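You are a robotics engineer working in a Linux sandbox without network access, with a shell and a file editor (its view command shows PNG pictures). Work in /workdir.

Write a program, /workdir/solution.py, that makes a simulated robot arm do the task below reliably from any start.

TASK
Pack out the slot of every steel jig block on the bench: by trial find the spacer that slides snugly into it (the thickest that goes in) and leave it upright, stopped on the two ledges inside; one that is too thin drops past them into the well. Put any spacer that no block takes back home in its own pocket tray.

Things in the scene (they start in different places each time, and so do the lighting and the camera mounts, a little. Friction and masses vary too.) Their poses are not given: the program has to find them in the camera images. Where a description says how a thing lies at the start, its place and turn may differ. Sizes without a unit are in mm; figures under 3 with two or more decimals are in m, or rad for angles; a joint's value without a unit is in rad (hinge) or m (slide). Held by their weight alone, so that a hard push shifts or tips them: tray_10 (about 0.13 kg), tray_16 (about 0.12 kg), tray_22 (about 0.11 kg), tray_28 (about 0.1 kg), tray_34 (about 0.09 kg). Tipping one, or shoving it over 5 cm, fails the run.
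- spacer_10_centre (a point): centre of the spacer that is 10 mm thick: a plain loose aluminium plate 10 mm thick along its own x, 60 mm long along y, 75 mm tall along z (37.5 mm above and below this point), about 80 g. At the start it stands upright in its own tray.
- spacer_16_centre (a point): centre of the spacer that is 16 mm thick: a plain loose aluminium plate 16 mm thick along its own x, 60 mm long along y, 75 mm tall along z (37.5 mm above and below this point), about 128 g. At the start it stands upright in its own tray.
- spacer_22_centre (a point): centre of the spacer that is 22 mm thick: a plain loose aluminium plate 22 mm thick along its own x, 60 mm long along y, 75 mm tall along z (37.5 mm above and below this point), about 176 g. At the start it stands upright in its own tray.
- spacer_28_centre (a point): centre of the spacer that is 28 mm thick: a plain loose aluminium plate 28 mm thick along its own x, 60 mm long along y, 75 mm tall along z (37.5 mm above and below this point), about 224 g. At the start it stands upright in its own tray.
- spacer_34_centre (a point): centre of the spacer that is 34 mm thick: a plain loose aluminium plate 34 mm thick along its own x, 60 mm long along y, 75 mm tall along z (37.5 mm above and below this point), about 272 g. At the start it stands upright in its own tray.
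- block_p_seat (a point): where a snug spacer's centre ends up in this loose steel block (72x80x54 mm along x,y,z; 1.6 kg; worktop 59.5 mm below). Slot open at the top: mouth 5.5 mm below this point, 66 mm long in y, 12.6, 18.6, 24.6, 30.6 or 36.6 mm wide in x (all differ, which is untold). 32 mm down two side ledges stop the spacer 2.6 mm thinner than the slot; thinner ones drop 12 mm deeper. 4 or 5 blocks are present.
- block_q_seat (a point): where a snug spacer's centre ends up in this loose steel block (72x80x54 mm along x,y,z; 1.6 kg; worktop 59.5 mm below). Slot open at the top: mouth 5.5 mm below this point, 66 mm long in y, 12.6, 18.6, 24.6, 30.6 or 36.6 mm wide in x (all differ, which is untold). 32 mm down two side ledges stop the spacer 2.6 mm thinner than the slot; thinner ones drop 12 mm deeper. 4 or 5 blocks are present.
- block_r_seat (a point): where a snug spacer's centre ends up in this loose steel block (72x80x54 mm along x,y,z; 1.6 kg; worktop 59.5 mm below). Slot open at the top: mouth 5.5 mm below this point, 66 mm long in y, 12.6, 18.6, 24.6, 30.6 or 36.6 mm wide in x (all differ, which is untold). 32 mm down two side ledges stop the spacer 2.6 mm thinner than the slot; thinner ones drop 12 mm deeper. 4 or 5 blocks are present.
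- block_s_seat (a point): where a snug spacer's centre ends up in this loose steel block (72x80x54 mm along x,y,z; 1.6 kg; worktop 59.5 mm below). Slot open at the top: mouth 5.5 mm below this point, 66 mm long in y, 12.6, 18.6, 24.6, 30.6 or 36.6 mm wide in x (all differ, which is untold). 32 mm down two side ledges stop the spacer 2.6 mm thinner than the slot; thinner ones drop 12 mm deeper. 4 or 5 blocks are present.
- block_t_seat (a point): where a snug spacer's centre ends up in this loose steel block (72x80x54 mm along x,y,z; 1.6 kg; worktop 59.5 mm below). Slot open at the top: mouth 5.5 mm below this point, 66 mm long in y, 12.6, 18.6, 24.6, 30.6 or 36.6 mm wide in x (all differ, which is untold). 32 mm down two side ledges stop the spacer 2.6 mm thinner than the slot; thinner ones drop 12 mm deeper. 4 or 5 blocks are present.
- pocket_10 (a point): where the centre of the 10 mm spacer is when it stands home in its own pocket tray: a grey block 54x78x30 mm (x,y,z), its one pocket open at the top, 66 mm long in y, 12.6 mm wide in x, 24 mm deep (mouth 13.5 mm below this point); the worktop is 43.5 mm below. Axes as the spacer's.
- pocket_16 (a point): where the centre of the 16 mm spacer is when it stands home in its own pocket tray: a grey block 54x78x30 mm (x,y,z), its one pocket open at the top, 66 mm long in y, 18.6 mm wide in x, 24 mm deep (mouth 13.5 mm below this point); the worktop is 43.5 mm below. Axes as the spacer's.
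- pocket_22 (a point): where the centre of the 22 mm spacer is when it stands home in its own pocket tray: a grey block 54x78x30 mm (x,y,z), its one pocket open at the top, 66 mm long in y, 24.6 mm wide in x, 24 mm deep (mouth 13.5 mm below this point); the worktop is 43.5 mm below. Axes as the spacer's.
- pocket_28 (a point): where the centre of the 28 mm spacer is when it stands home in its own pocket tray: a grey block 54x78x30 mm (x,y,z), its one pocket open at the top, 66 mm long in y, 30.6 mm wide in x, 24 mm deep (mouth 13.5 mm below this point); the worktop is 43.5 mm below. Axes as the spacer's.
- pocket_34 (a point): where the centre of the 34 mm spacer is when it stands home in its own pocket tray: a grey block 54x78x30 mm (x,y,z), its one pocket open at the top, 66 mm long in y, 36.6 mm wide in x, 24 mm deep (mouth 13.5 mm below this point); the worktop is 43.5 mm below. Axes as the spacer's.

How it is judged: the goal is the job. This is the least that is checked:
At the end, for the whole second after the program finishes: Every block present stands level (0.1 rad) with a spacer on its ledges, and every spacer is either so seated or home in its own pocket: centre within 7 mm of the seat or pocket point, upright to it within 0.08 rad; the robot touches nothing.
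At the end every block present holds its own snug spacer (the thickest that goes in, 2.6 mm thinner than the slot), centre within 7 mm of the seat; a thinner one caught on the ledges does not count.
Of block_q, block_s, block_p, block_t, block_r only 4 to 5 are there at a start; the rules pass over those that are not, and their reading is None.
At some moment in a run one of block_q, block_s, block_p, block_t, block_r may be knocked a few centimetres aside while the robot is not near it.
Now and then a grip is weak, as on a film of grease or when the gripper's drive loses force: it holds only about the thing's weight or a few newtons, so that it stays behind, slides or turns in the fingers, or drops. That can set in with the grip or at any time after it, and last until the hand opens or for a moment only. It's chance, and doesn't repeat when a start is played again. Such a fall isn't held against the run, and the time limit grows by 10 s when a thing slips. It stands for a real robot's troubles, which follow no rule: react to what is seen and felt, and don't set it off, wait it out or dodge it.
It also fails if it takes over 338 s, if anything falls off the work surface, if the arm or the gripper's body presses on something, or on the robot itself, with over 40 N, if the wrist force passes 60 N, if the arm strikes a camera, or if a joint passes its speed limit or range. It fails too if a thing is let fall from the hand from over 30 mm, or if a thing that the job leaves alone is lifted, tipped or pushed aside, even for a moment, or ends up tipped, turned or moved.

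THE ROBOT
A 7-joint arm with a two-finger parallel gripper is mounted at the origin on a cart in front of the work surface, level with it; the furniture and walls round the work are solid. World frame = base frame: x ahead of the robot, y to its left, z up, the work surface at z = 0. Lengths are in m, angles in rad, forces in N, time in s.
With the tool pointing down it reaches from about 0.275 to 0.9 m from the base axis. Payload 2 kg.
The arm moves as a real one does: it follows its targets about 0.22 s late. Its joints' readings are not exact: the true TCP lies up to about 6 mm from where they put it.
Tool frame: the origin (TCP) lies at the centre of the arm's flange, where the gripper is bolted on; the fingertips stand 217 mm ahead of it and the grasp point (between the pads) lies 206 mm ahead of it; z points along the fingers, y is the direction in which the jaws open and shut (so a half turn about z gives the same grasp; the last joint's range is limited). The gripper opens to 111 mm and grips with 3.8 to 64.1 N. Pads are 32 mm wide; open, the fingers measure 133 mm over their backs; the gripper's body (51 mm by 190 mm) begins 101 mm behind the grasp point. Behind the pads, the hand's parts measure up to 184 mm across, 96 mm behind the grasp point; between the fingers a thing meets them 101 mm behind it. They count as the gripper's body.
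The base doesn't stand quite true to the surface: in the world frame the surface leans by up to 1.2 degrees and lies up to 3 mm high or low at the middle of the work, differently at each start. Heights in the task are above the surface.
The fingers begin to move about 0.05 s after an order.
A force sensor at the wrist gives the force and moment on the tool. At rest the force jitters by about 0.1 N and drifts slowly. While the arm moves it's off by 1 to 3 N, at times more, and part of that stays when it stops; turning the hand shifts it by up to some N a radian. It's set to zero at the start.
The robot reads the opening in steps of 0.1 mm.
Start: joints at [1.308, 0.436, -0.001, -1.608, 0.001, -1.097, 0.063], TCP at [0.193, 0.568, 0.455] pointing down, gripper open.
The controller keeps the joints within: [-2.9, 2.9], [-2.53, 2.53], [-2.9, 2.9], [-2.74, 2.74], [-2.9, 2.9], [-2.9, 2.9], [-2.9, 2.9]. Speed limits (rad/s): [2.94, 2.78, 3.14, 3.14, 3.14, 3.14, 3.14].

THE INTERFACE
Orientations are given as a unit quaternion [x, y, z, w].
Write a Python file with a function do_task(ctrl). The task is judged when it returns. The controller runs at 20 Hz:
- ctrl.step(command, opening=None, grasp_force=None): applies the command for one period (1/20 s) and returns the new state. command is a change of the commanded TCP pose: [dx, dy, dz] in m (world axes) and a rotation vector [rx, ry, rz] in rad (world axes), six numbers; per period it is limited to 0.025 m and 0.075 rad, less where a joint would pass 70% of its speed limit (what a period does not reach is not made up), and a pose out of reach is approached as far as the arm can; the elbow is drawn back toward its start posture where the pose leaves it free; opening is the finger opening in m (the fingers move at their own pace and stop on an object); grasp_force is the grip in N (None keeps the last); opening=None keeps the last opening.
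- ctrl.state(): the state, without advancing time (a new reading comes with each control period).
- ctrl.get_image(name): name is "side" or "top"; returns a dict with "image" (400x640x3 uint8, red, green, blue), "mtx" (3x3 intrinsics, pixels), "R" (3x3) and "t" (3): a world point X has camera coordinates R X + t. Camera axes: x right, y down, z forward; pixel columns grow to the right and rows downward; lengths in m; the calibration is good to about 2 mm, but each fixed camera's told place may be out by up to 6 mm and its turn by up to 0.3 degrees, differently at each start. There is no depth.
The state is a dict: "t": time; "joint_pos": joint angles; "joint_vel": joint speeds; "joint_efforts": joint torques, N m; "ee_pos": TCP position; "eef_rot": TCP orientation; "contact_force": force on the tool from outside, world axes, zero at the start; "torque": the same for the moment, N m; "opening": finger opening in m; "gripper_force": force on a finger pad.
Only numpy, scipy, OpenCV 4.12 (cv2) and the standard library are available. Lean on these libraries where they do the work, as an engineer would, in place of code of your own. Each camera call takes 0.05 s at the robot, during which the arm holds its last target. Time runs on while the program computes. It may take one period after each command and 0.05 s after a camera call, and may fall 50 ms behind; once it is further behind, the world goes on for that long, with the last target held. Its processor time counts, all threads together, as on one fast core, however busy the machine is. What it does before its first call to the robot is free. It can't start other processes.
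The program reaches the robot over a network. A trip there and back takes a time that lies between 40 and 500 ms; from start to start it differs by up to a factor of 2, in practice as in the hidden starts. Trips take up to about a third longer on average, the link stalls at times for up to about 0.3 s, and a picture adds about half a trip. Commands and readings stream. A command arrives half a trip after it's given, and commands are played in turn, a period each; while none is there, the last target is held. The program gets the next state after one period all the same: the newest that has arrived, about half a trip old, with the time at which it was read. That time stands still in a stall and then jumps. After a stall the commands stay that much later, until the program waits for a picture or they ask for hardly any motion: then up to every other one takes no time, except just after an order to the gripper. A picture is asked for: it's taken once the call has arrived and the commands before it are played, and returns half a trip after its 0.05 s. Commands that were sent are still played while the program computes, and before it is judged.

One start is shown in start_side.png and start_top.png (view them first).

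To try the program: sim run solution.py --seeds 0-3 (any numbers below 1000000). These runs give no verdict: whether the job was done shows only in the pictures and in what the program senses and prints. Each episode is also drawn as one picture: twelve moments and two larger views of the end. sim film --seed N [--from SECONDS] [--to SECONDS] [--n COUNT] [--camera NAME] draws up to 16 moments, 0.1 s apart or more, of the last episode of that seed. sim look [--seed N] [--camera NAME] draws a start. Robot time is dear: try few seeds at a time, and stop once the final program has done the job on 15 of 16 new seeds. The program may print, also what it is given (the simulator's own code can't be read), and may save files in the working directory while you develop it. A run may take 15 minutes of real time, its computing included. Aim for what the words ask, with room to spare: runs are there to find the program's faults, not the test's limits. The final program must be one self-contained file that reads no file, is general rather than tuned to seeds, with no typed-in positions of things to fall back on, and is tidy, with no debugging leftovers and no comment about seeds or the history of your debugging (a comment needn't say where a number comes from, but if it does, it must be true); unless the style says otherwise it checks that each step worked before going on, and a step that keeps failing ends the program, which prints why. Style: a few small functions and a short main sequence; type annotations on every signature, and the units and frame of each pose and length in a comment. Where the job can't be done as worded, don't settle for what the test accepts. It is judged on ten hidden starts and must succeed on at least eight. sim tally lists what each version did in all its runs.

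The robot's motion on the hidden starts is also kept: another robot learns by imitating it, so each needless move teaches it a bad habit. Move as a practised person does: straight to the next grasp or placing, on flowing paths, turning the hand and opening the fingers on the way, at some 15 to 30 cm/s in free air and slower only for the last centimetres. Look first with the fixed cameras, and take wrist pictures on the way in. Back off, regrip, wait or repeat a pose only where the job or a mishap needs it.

```bash
cd /workdir; ls -la; sim --help; nproc; python3 -c "import sys;print(sys.version)"
```

View /workdir/start_side.png

View /workdir/start_top.png

```text
total 724
drwxr-xr-x  3 agent agent   4096 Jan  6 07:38 .
drwxr-xr-x 23 root  root    4096 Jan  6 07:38 ..
drwxr-xr-x  2 agent agent   4096 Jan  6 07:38 pics
-rw-r--r--  1 agent agent 347038 Jan  1  1970 start_side.png
-rw-r--r--  1 agent agent 377590 Jan  1  1970 start_top.png
usage: sim [-h] {run,look,film,tally} ...

positional arguments:
  {run,look,film,tally}

options:
  -h, --help            show this help message and exit
4
3.13.15 (main, Aug  5 2026, 12:25:43) [GCC 15.3.0]
```

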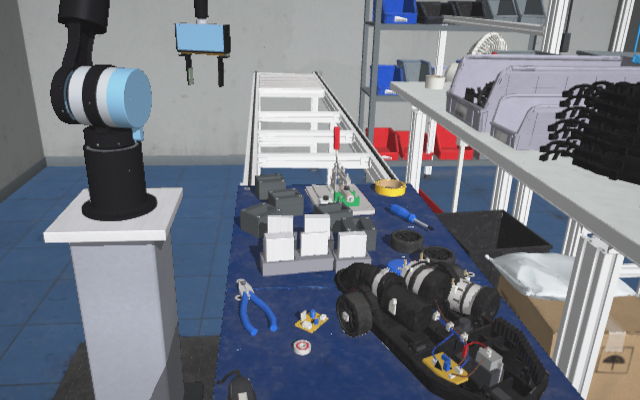

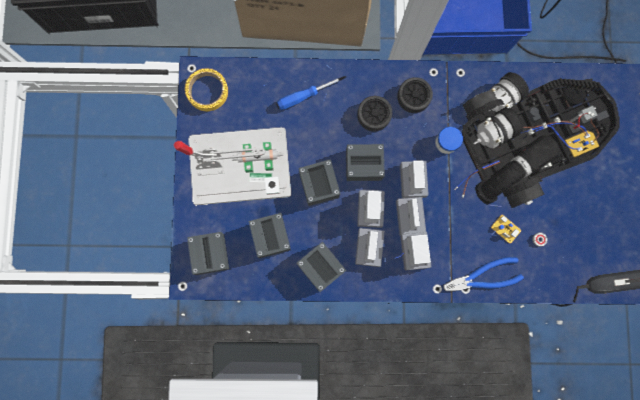

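```bash
cd /workdir; for c in run look film tally; do sim $c --help; done; ls pics; sim tally; python3 -c "
import cv2
a=cv2.imread('start_top.png');b=cv2.imread('start_side.png');print(a.shape)
cv2.imwrite('z1.png',cv2.resize(a[120:310,170:460],None,fx=5,fy=5,interpolation=cv2.INTER_CUBIC))
cv2.imwrite('z2.png',cv2.resize(b[160:290,220:400],None,fx=7,fy=7,interpolation=cv2.INTER_CUBIC))
"; python3 -c "import matplotlib, scipy; print(scipy.__version__)"
```

View /workdir/z1.png

View /workdir/z2.png

```text
usage: sim run [-h] [--seeds SEEDS] [--film] program

positional arguments:
  program

options:
  -h, --help     show this help message and exit
  --seeds SEEDS
  --film
usage: sim look [-h] [--seed SEED] [--camera CAMERA]

options:
  -h, --help       show this help message and exit
  --seed SEED
  --camera CAMERA
usage: sim film [-h] [--seed SEED] [--from START] [--to STOP] [--n N]
                [--camera CAMERA]

options:
  -h, --help       show this help message and exit
  --seed SEED
  --from START
  --to STOP
  --n N
  --camera CAMERA
usage: sim tally [-h] [program]

positional arguments:
  program

options:
  -h, --help  show this help message and exit
no runs yet
(400, 640, 3)
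Traceback (most recent call last):
  File "<string>", line 1, in <module>
    import matplotlib, scipy; print(scipy.__version__)
    ^^^^^^^^^^^^^^^^^^^^^^^^
ModuleNotFoundError: No module named 'matplotlib'
```

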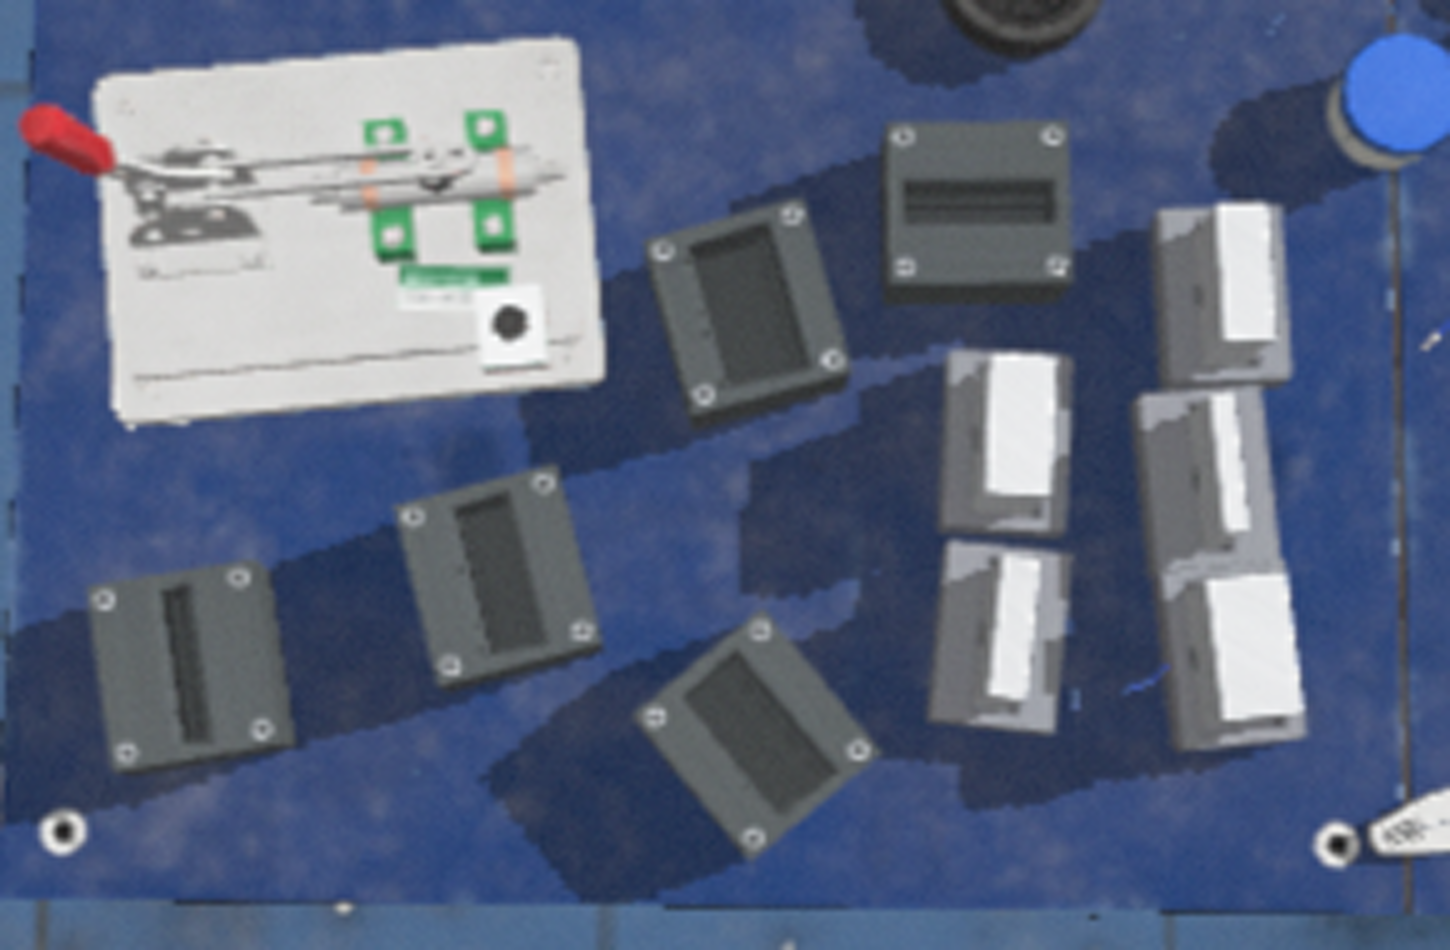

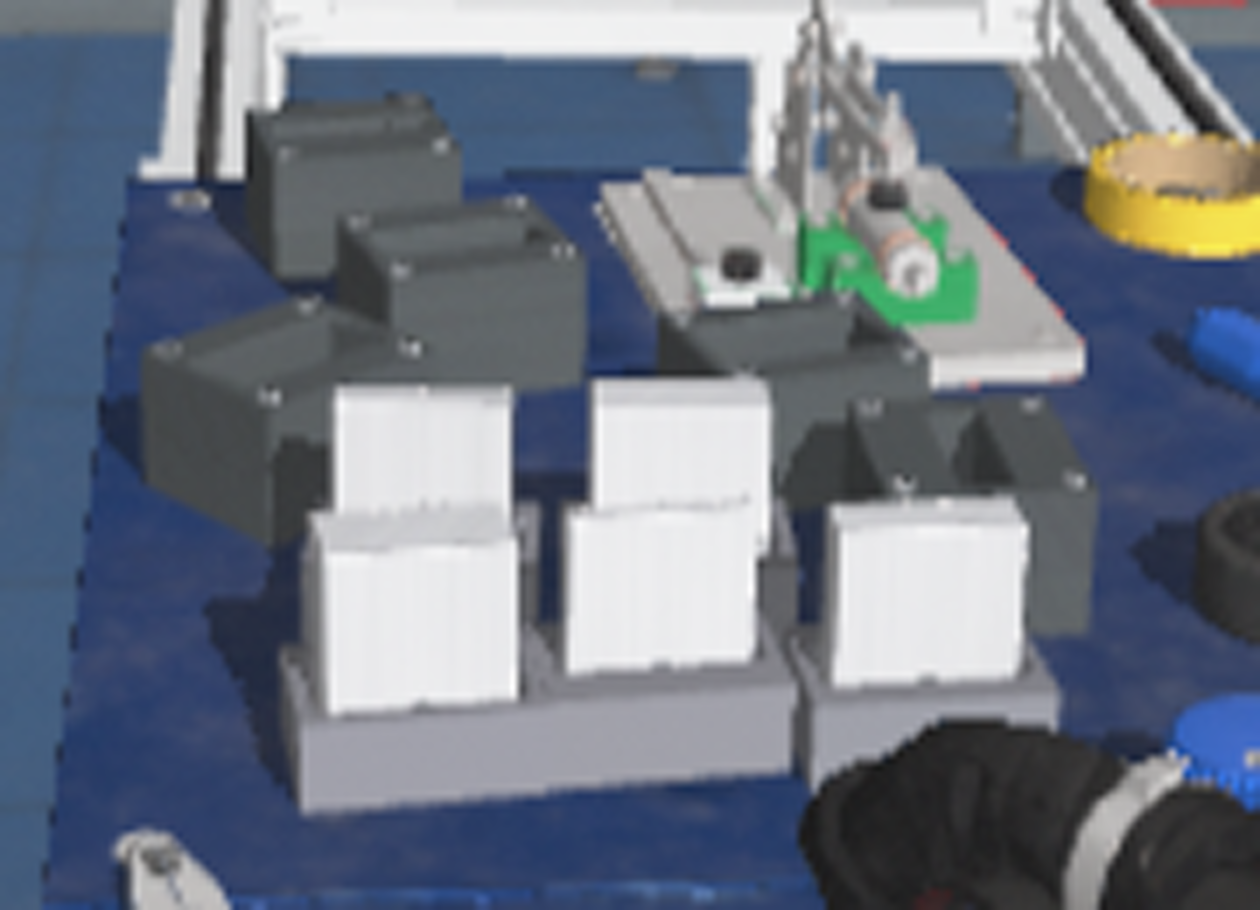

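```bash
cd /workdir; mkdir -p data; for s in 1 2 3 4 5 6 7 8; do sim look --seed $s --camera top; done; ls pics
cat > grab.py <<'E'
import numpy as np, pickle, time, os
def do_task(ctrl):
    s=ctrl.state(); print(s)
    d={n:ctrl.get_image(n) for n in ('top','side')}
    d['top2']=ctrl.get_image('top')
    print(ctrl.state()['t'])
    for n in ('top','side'): print(n,d[n]['mtx'],d[n]['R'],d[n]['t'],-np.array(d[n]['R']).T@d[n]['t'], d[n].keys())
    k=len(os.listdir('data'))
    pickle.dump(d,open(f'data/g{time.time_ns()}.pkl','wb'))
E
time sim run grab.py --seeds 0; ls data
```

```text
picture: /workdir/pics/look_1.png
picture: /workdir/pics/look_2.png
picture: /workdir/pics/look_3.png
picture: /workdir/pics/look_4.png
picture: /workdir/pics/look_5.png
picture: /workdir/pics/look_6.png
picture: /workdir/pics/look_7.png
picture: /workdir/pics/look_8.png
look_1.png
look_2.png
look_3.png
look_4.png
look_5.png
look_6.png
look_7.png
look_8.png
seed 0: ran (1.77 s)
  peaks (forces smoothed over 0.04 s; joint_speed as a share of its limit): {'wrist_N': 0.03, 'joint_speed': 0.0}
  printed:
    {'t': 0.0, 'joint_pos': array([ 1.30838624e+00,  4.36291978e-01, -1.10187847e-03, -1.60899712e+00,
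            7.25703647e-04, -1.09715024e+00,  6.30278492e-02]), 'joint_vel': array([-8.65657037e-04, -1.76152947e-04, -8.82122316e-04,  1.34092886e-04,
            2.71683671e-04,  7.55836965e-04, -2.27016108e-05]), 'joint_efforts': array([-5.67594894e-02, -4.51200237e+01, -2.15411498e+00,  1.38816339e+01,
           -7.24527776e-01, -4.08023314e-03,  1.18683380e-02]), 'ee_pos': array([0.1924594 , 0.56802715, 0.45516682]), 'eef_rot': array([ 8.12706454e-01,  5.82673178e-01, -3.84636403e-04,  1.98107172e-04]), 'contact_force': array([0., 0., 0.]), 'torque': array([-0.00195024, -0.00126149, -0.00293348]), 'gripper_force': 0.0, 'opening': 0.111132}
    0.45
    top [[631.88207101   0.         318.15822841]
     [  0.         631.88207101 199.35940117]
     [  0.           0.           1.        ]] [[ 0.00260816 -0.99995726 -0.00886955]
     [-0.98667933 -0.00113062 -0.16267337]
     [ 0.16265639  0.00917568 -0.98664011]] [-0.13375603  0.55470925  1.31648138] [ 0.3335349  -0.14520276  1.3879434 ] dict_keys(['image', 'mtx', 'R', 't'])
    side [[512.21093517   0.         311.37454751]
     [  0.         512.21093517 193.87925722]
     [  0.           0.           1.        ]] [[ 0.98980328 -0.1404275  -0.02386582]
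     [-0.07141906 -0.34429921 -0.93613961]
     [ 0.12324276  0.92829854 -0.35081769]] [-0.54393704  0.07060639  1.42266859] [ 0.36809971 -1.37273517  0.55221324] dict_keys(['image', 'mtx', 'R', 't'])
1 run
g1799221215492347143.pkl

real	0m5.375s
user	0m0.043s
sys	0m0.008s
```

```bash
cd /workdir; python3 -c "
import cv2,numpy as np
im=[cv2.imread(f'pics/look_{i}.png') for i in range(1,9)];print(im[0].shape)
im=[cv2.resize(i,(640,400)) for i in im]
cv2.imwrite('z1.png',np.vstack([np.hstack(im[i:i+2]) for i in range(0,8,2)]))
"; ls pics; sim look --seed 1 --camera foo
```

View /workdir/z1.png

```text
(400, 640, 3)
look_1.png
look_2.png
look_3.png
look_4.png
look_5.png
look_6.png
look_7.png
look_8.png
refused: cameras: side, top
```

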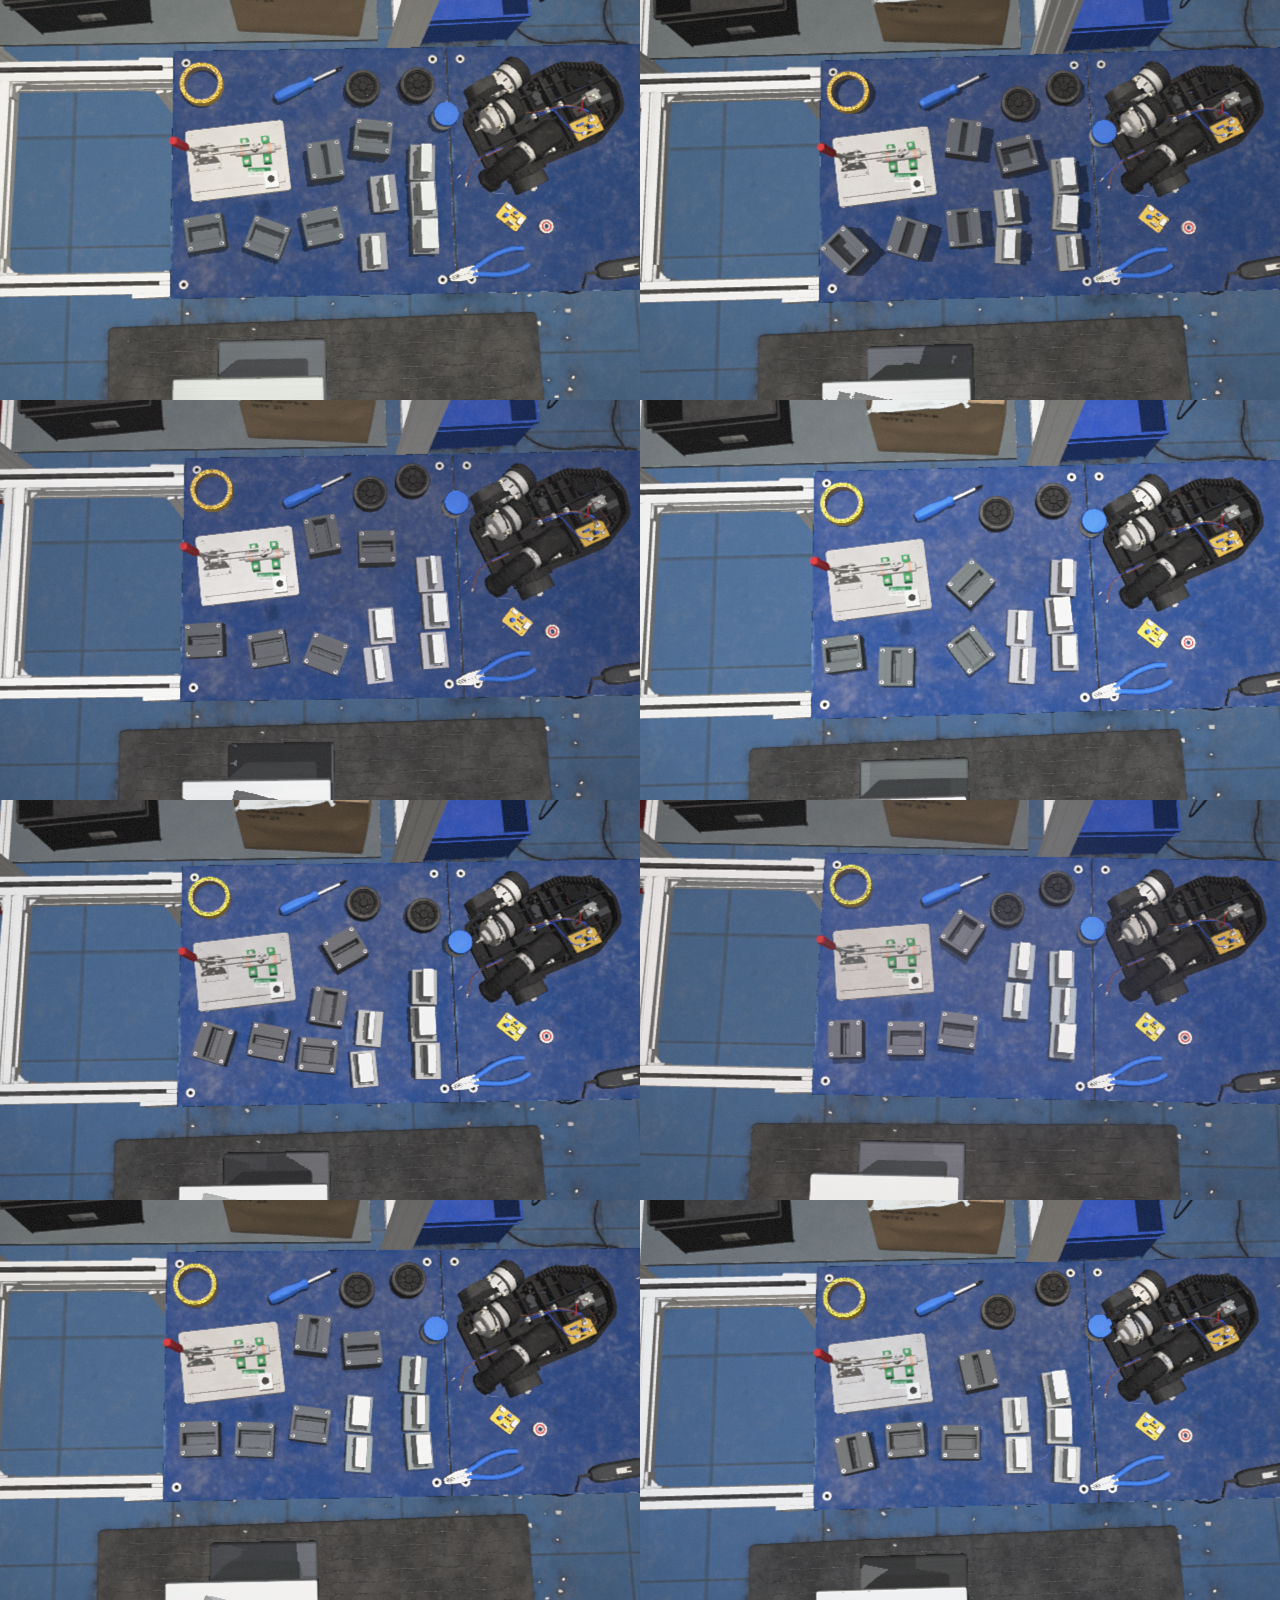

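```bash
cd /workdir; mv data/g*.pkl data/g0.pkl; cat > t1.py <<'E'
import cv2,numpy as np,pickle
d=pickle.load(open('data/g0.pkl','rb'))
c=d['top']
print(np.std(c['image'].astype(float)-d['top2']['image'])/1.414)
im=c['image'][:,:,::-1]
cv2.imwrite('z1.png',cv2.resize(im[130:300,180:440],None,fx=6,fy=6,interpolation=cv2.INTER_NEAREST))
np.set_printoptions(linewidth=250)
print(im[236:246,186:228,1])
print(im[200:210,355:390,1])
E
python3 t1.py
```

View /workdir/z1.png

```text
1.5067709847474668
[[ 79  77  75  76  94 148 174 137 143 164 114 114 114 112 114 112 113 112 112 112 114 110 110 111 112 112 111 110 111 111 108 102  97  95  86  84  76  72  69  75  99 116]
 [ 78  76  75  75  92 140 175 174 165 167 118 110 113 113 112 113 114 110 113 112 110 112 111 111 111 107 102  98  94  88  77  74  69  66  54  53  52  51  53  64  90 115]
 [ 76  74  77  75  86 106 126 137 130 116 110 111 112 114 110 111 111 112 113 108 103  99  97  88  81  77  70  69  59  53  54  48  52  52  53  63  70  73  72  75  93 111]
 [ 78  78  78  78  82 101 112 114 110 110 108 110 108 109 107 100  98  97  83  76  68  66  60  55  49  58  60  67  68  71  70  76  72  67  66  86 108 107 103  96  95 108]
 [ 81  82  80  80  85 102 110 113 107 101  99  93  85  79  79  68  66  57  56  54  53  62  66  67  75  79  96 102 111 111 110 106 103  90  83  88  83  80  76  84  97 107]
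 [ 81  79  79  79  85 101 114 107  88  69  67  57  56  56  52  50  61  69  69  70  81  92 102 108 111 108 111 104  92  88  92  81  77  76  87 105 113 112 112 113 109 105]
 [ 82  82  81  80  82  97 113 109  90  60  48  54  53  54  60  75  93 110 110 110 106 104  93  85  84  81  77  74  78  90 113 113 114 113 115 114 114 117 114 115 111 107]
 [ 81  81  81  76  81  93 112 108  88  63  52  51  54  59  82 106 103  96  83  79  76  78  75  75  90 112 116 115 114 115 115 116 114 114 113 116 114 113 115 114 110 106]
 [ 80  78  78  77  83  93 110 108  99  65  51  52  56  57  58  64  70  75  74  76  92 114 115 116 113 118 114 116 114 116 116 115 115 113 114 115 115 114 116 114 111 109]
 [ 78  77  80  77  82  90 107 114 102  72  52  51  56  57  57  59  83 109 117 116 116 115 115 116 114 115 118 116 115 115 115 114 116 114 115 112 113 113 109 111 111 103]]
[[80 83 81 80 83 84 81 83 84 82 83 84 83 81 81 79 76 76 75 78 79 79 82 81 82 80 81 81 81 81 83 82 82 83 84]
 [80 80 79 78 82 82 82 80 82 82 83 78 79 79 82 79 74 75 73 77 82 79 81 84 86 86 84 84 86 82 87 85 85 79 81]
 [78 77 78 76 76 78 78 78 84 84 80 81 79 82 79 77 76 74 77 81 78 80 84 83 84 83 84 86 86 89 90 90 88 82 78]
 [79 78 79 75 78 82 83 79 82 84 81 79 78 77 76 78 78 80 77 78 77 80 78 81 84 84 82 86 87 89 89 88 87 81 78]
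 [76 80 80 79 77 76 79 80 84 78 82 79 77 73 74 76 79 77 80 82 82 80 80 82 81 84 83 84 85 87 86 87 86 81 82]
 [77 79 78 78 75 78 77 79 79 79 76 78 78 74 76 79 80 78 81 81 80 80 81 79 79 78 78 80 82 79 82 83 81 77 81]
 [79 79 77 74 75 76 74 75 77 75 77 78 78 77 75 81 82 80 79 84 83 77 80 80 80 77 78 79 77 79 80 78 80 81 76]
 [75 75 74 73 77 76 74 76 80 82 85 84 81 80 80 82 79 82 83 87 82 82 82 84 83 80 79 75 79 78 79 81 78 79 81]
 [72 74 70 74 75 75 78 84 85 88 94 90 82 81 79 81 80 81 85 90 87 83 86 82 79 83 80 78 79 77 81 78 78 80 81]
 [73 70 75 77 74 76 76 84 87 92 94 93 85 87 83 79 82 82 86 91 88 84 84 84 84 85 81 78 79 82 80 78 77 81 80]]
```

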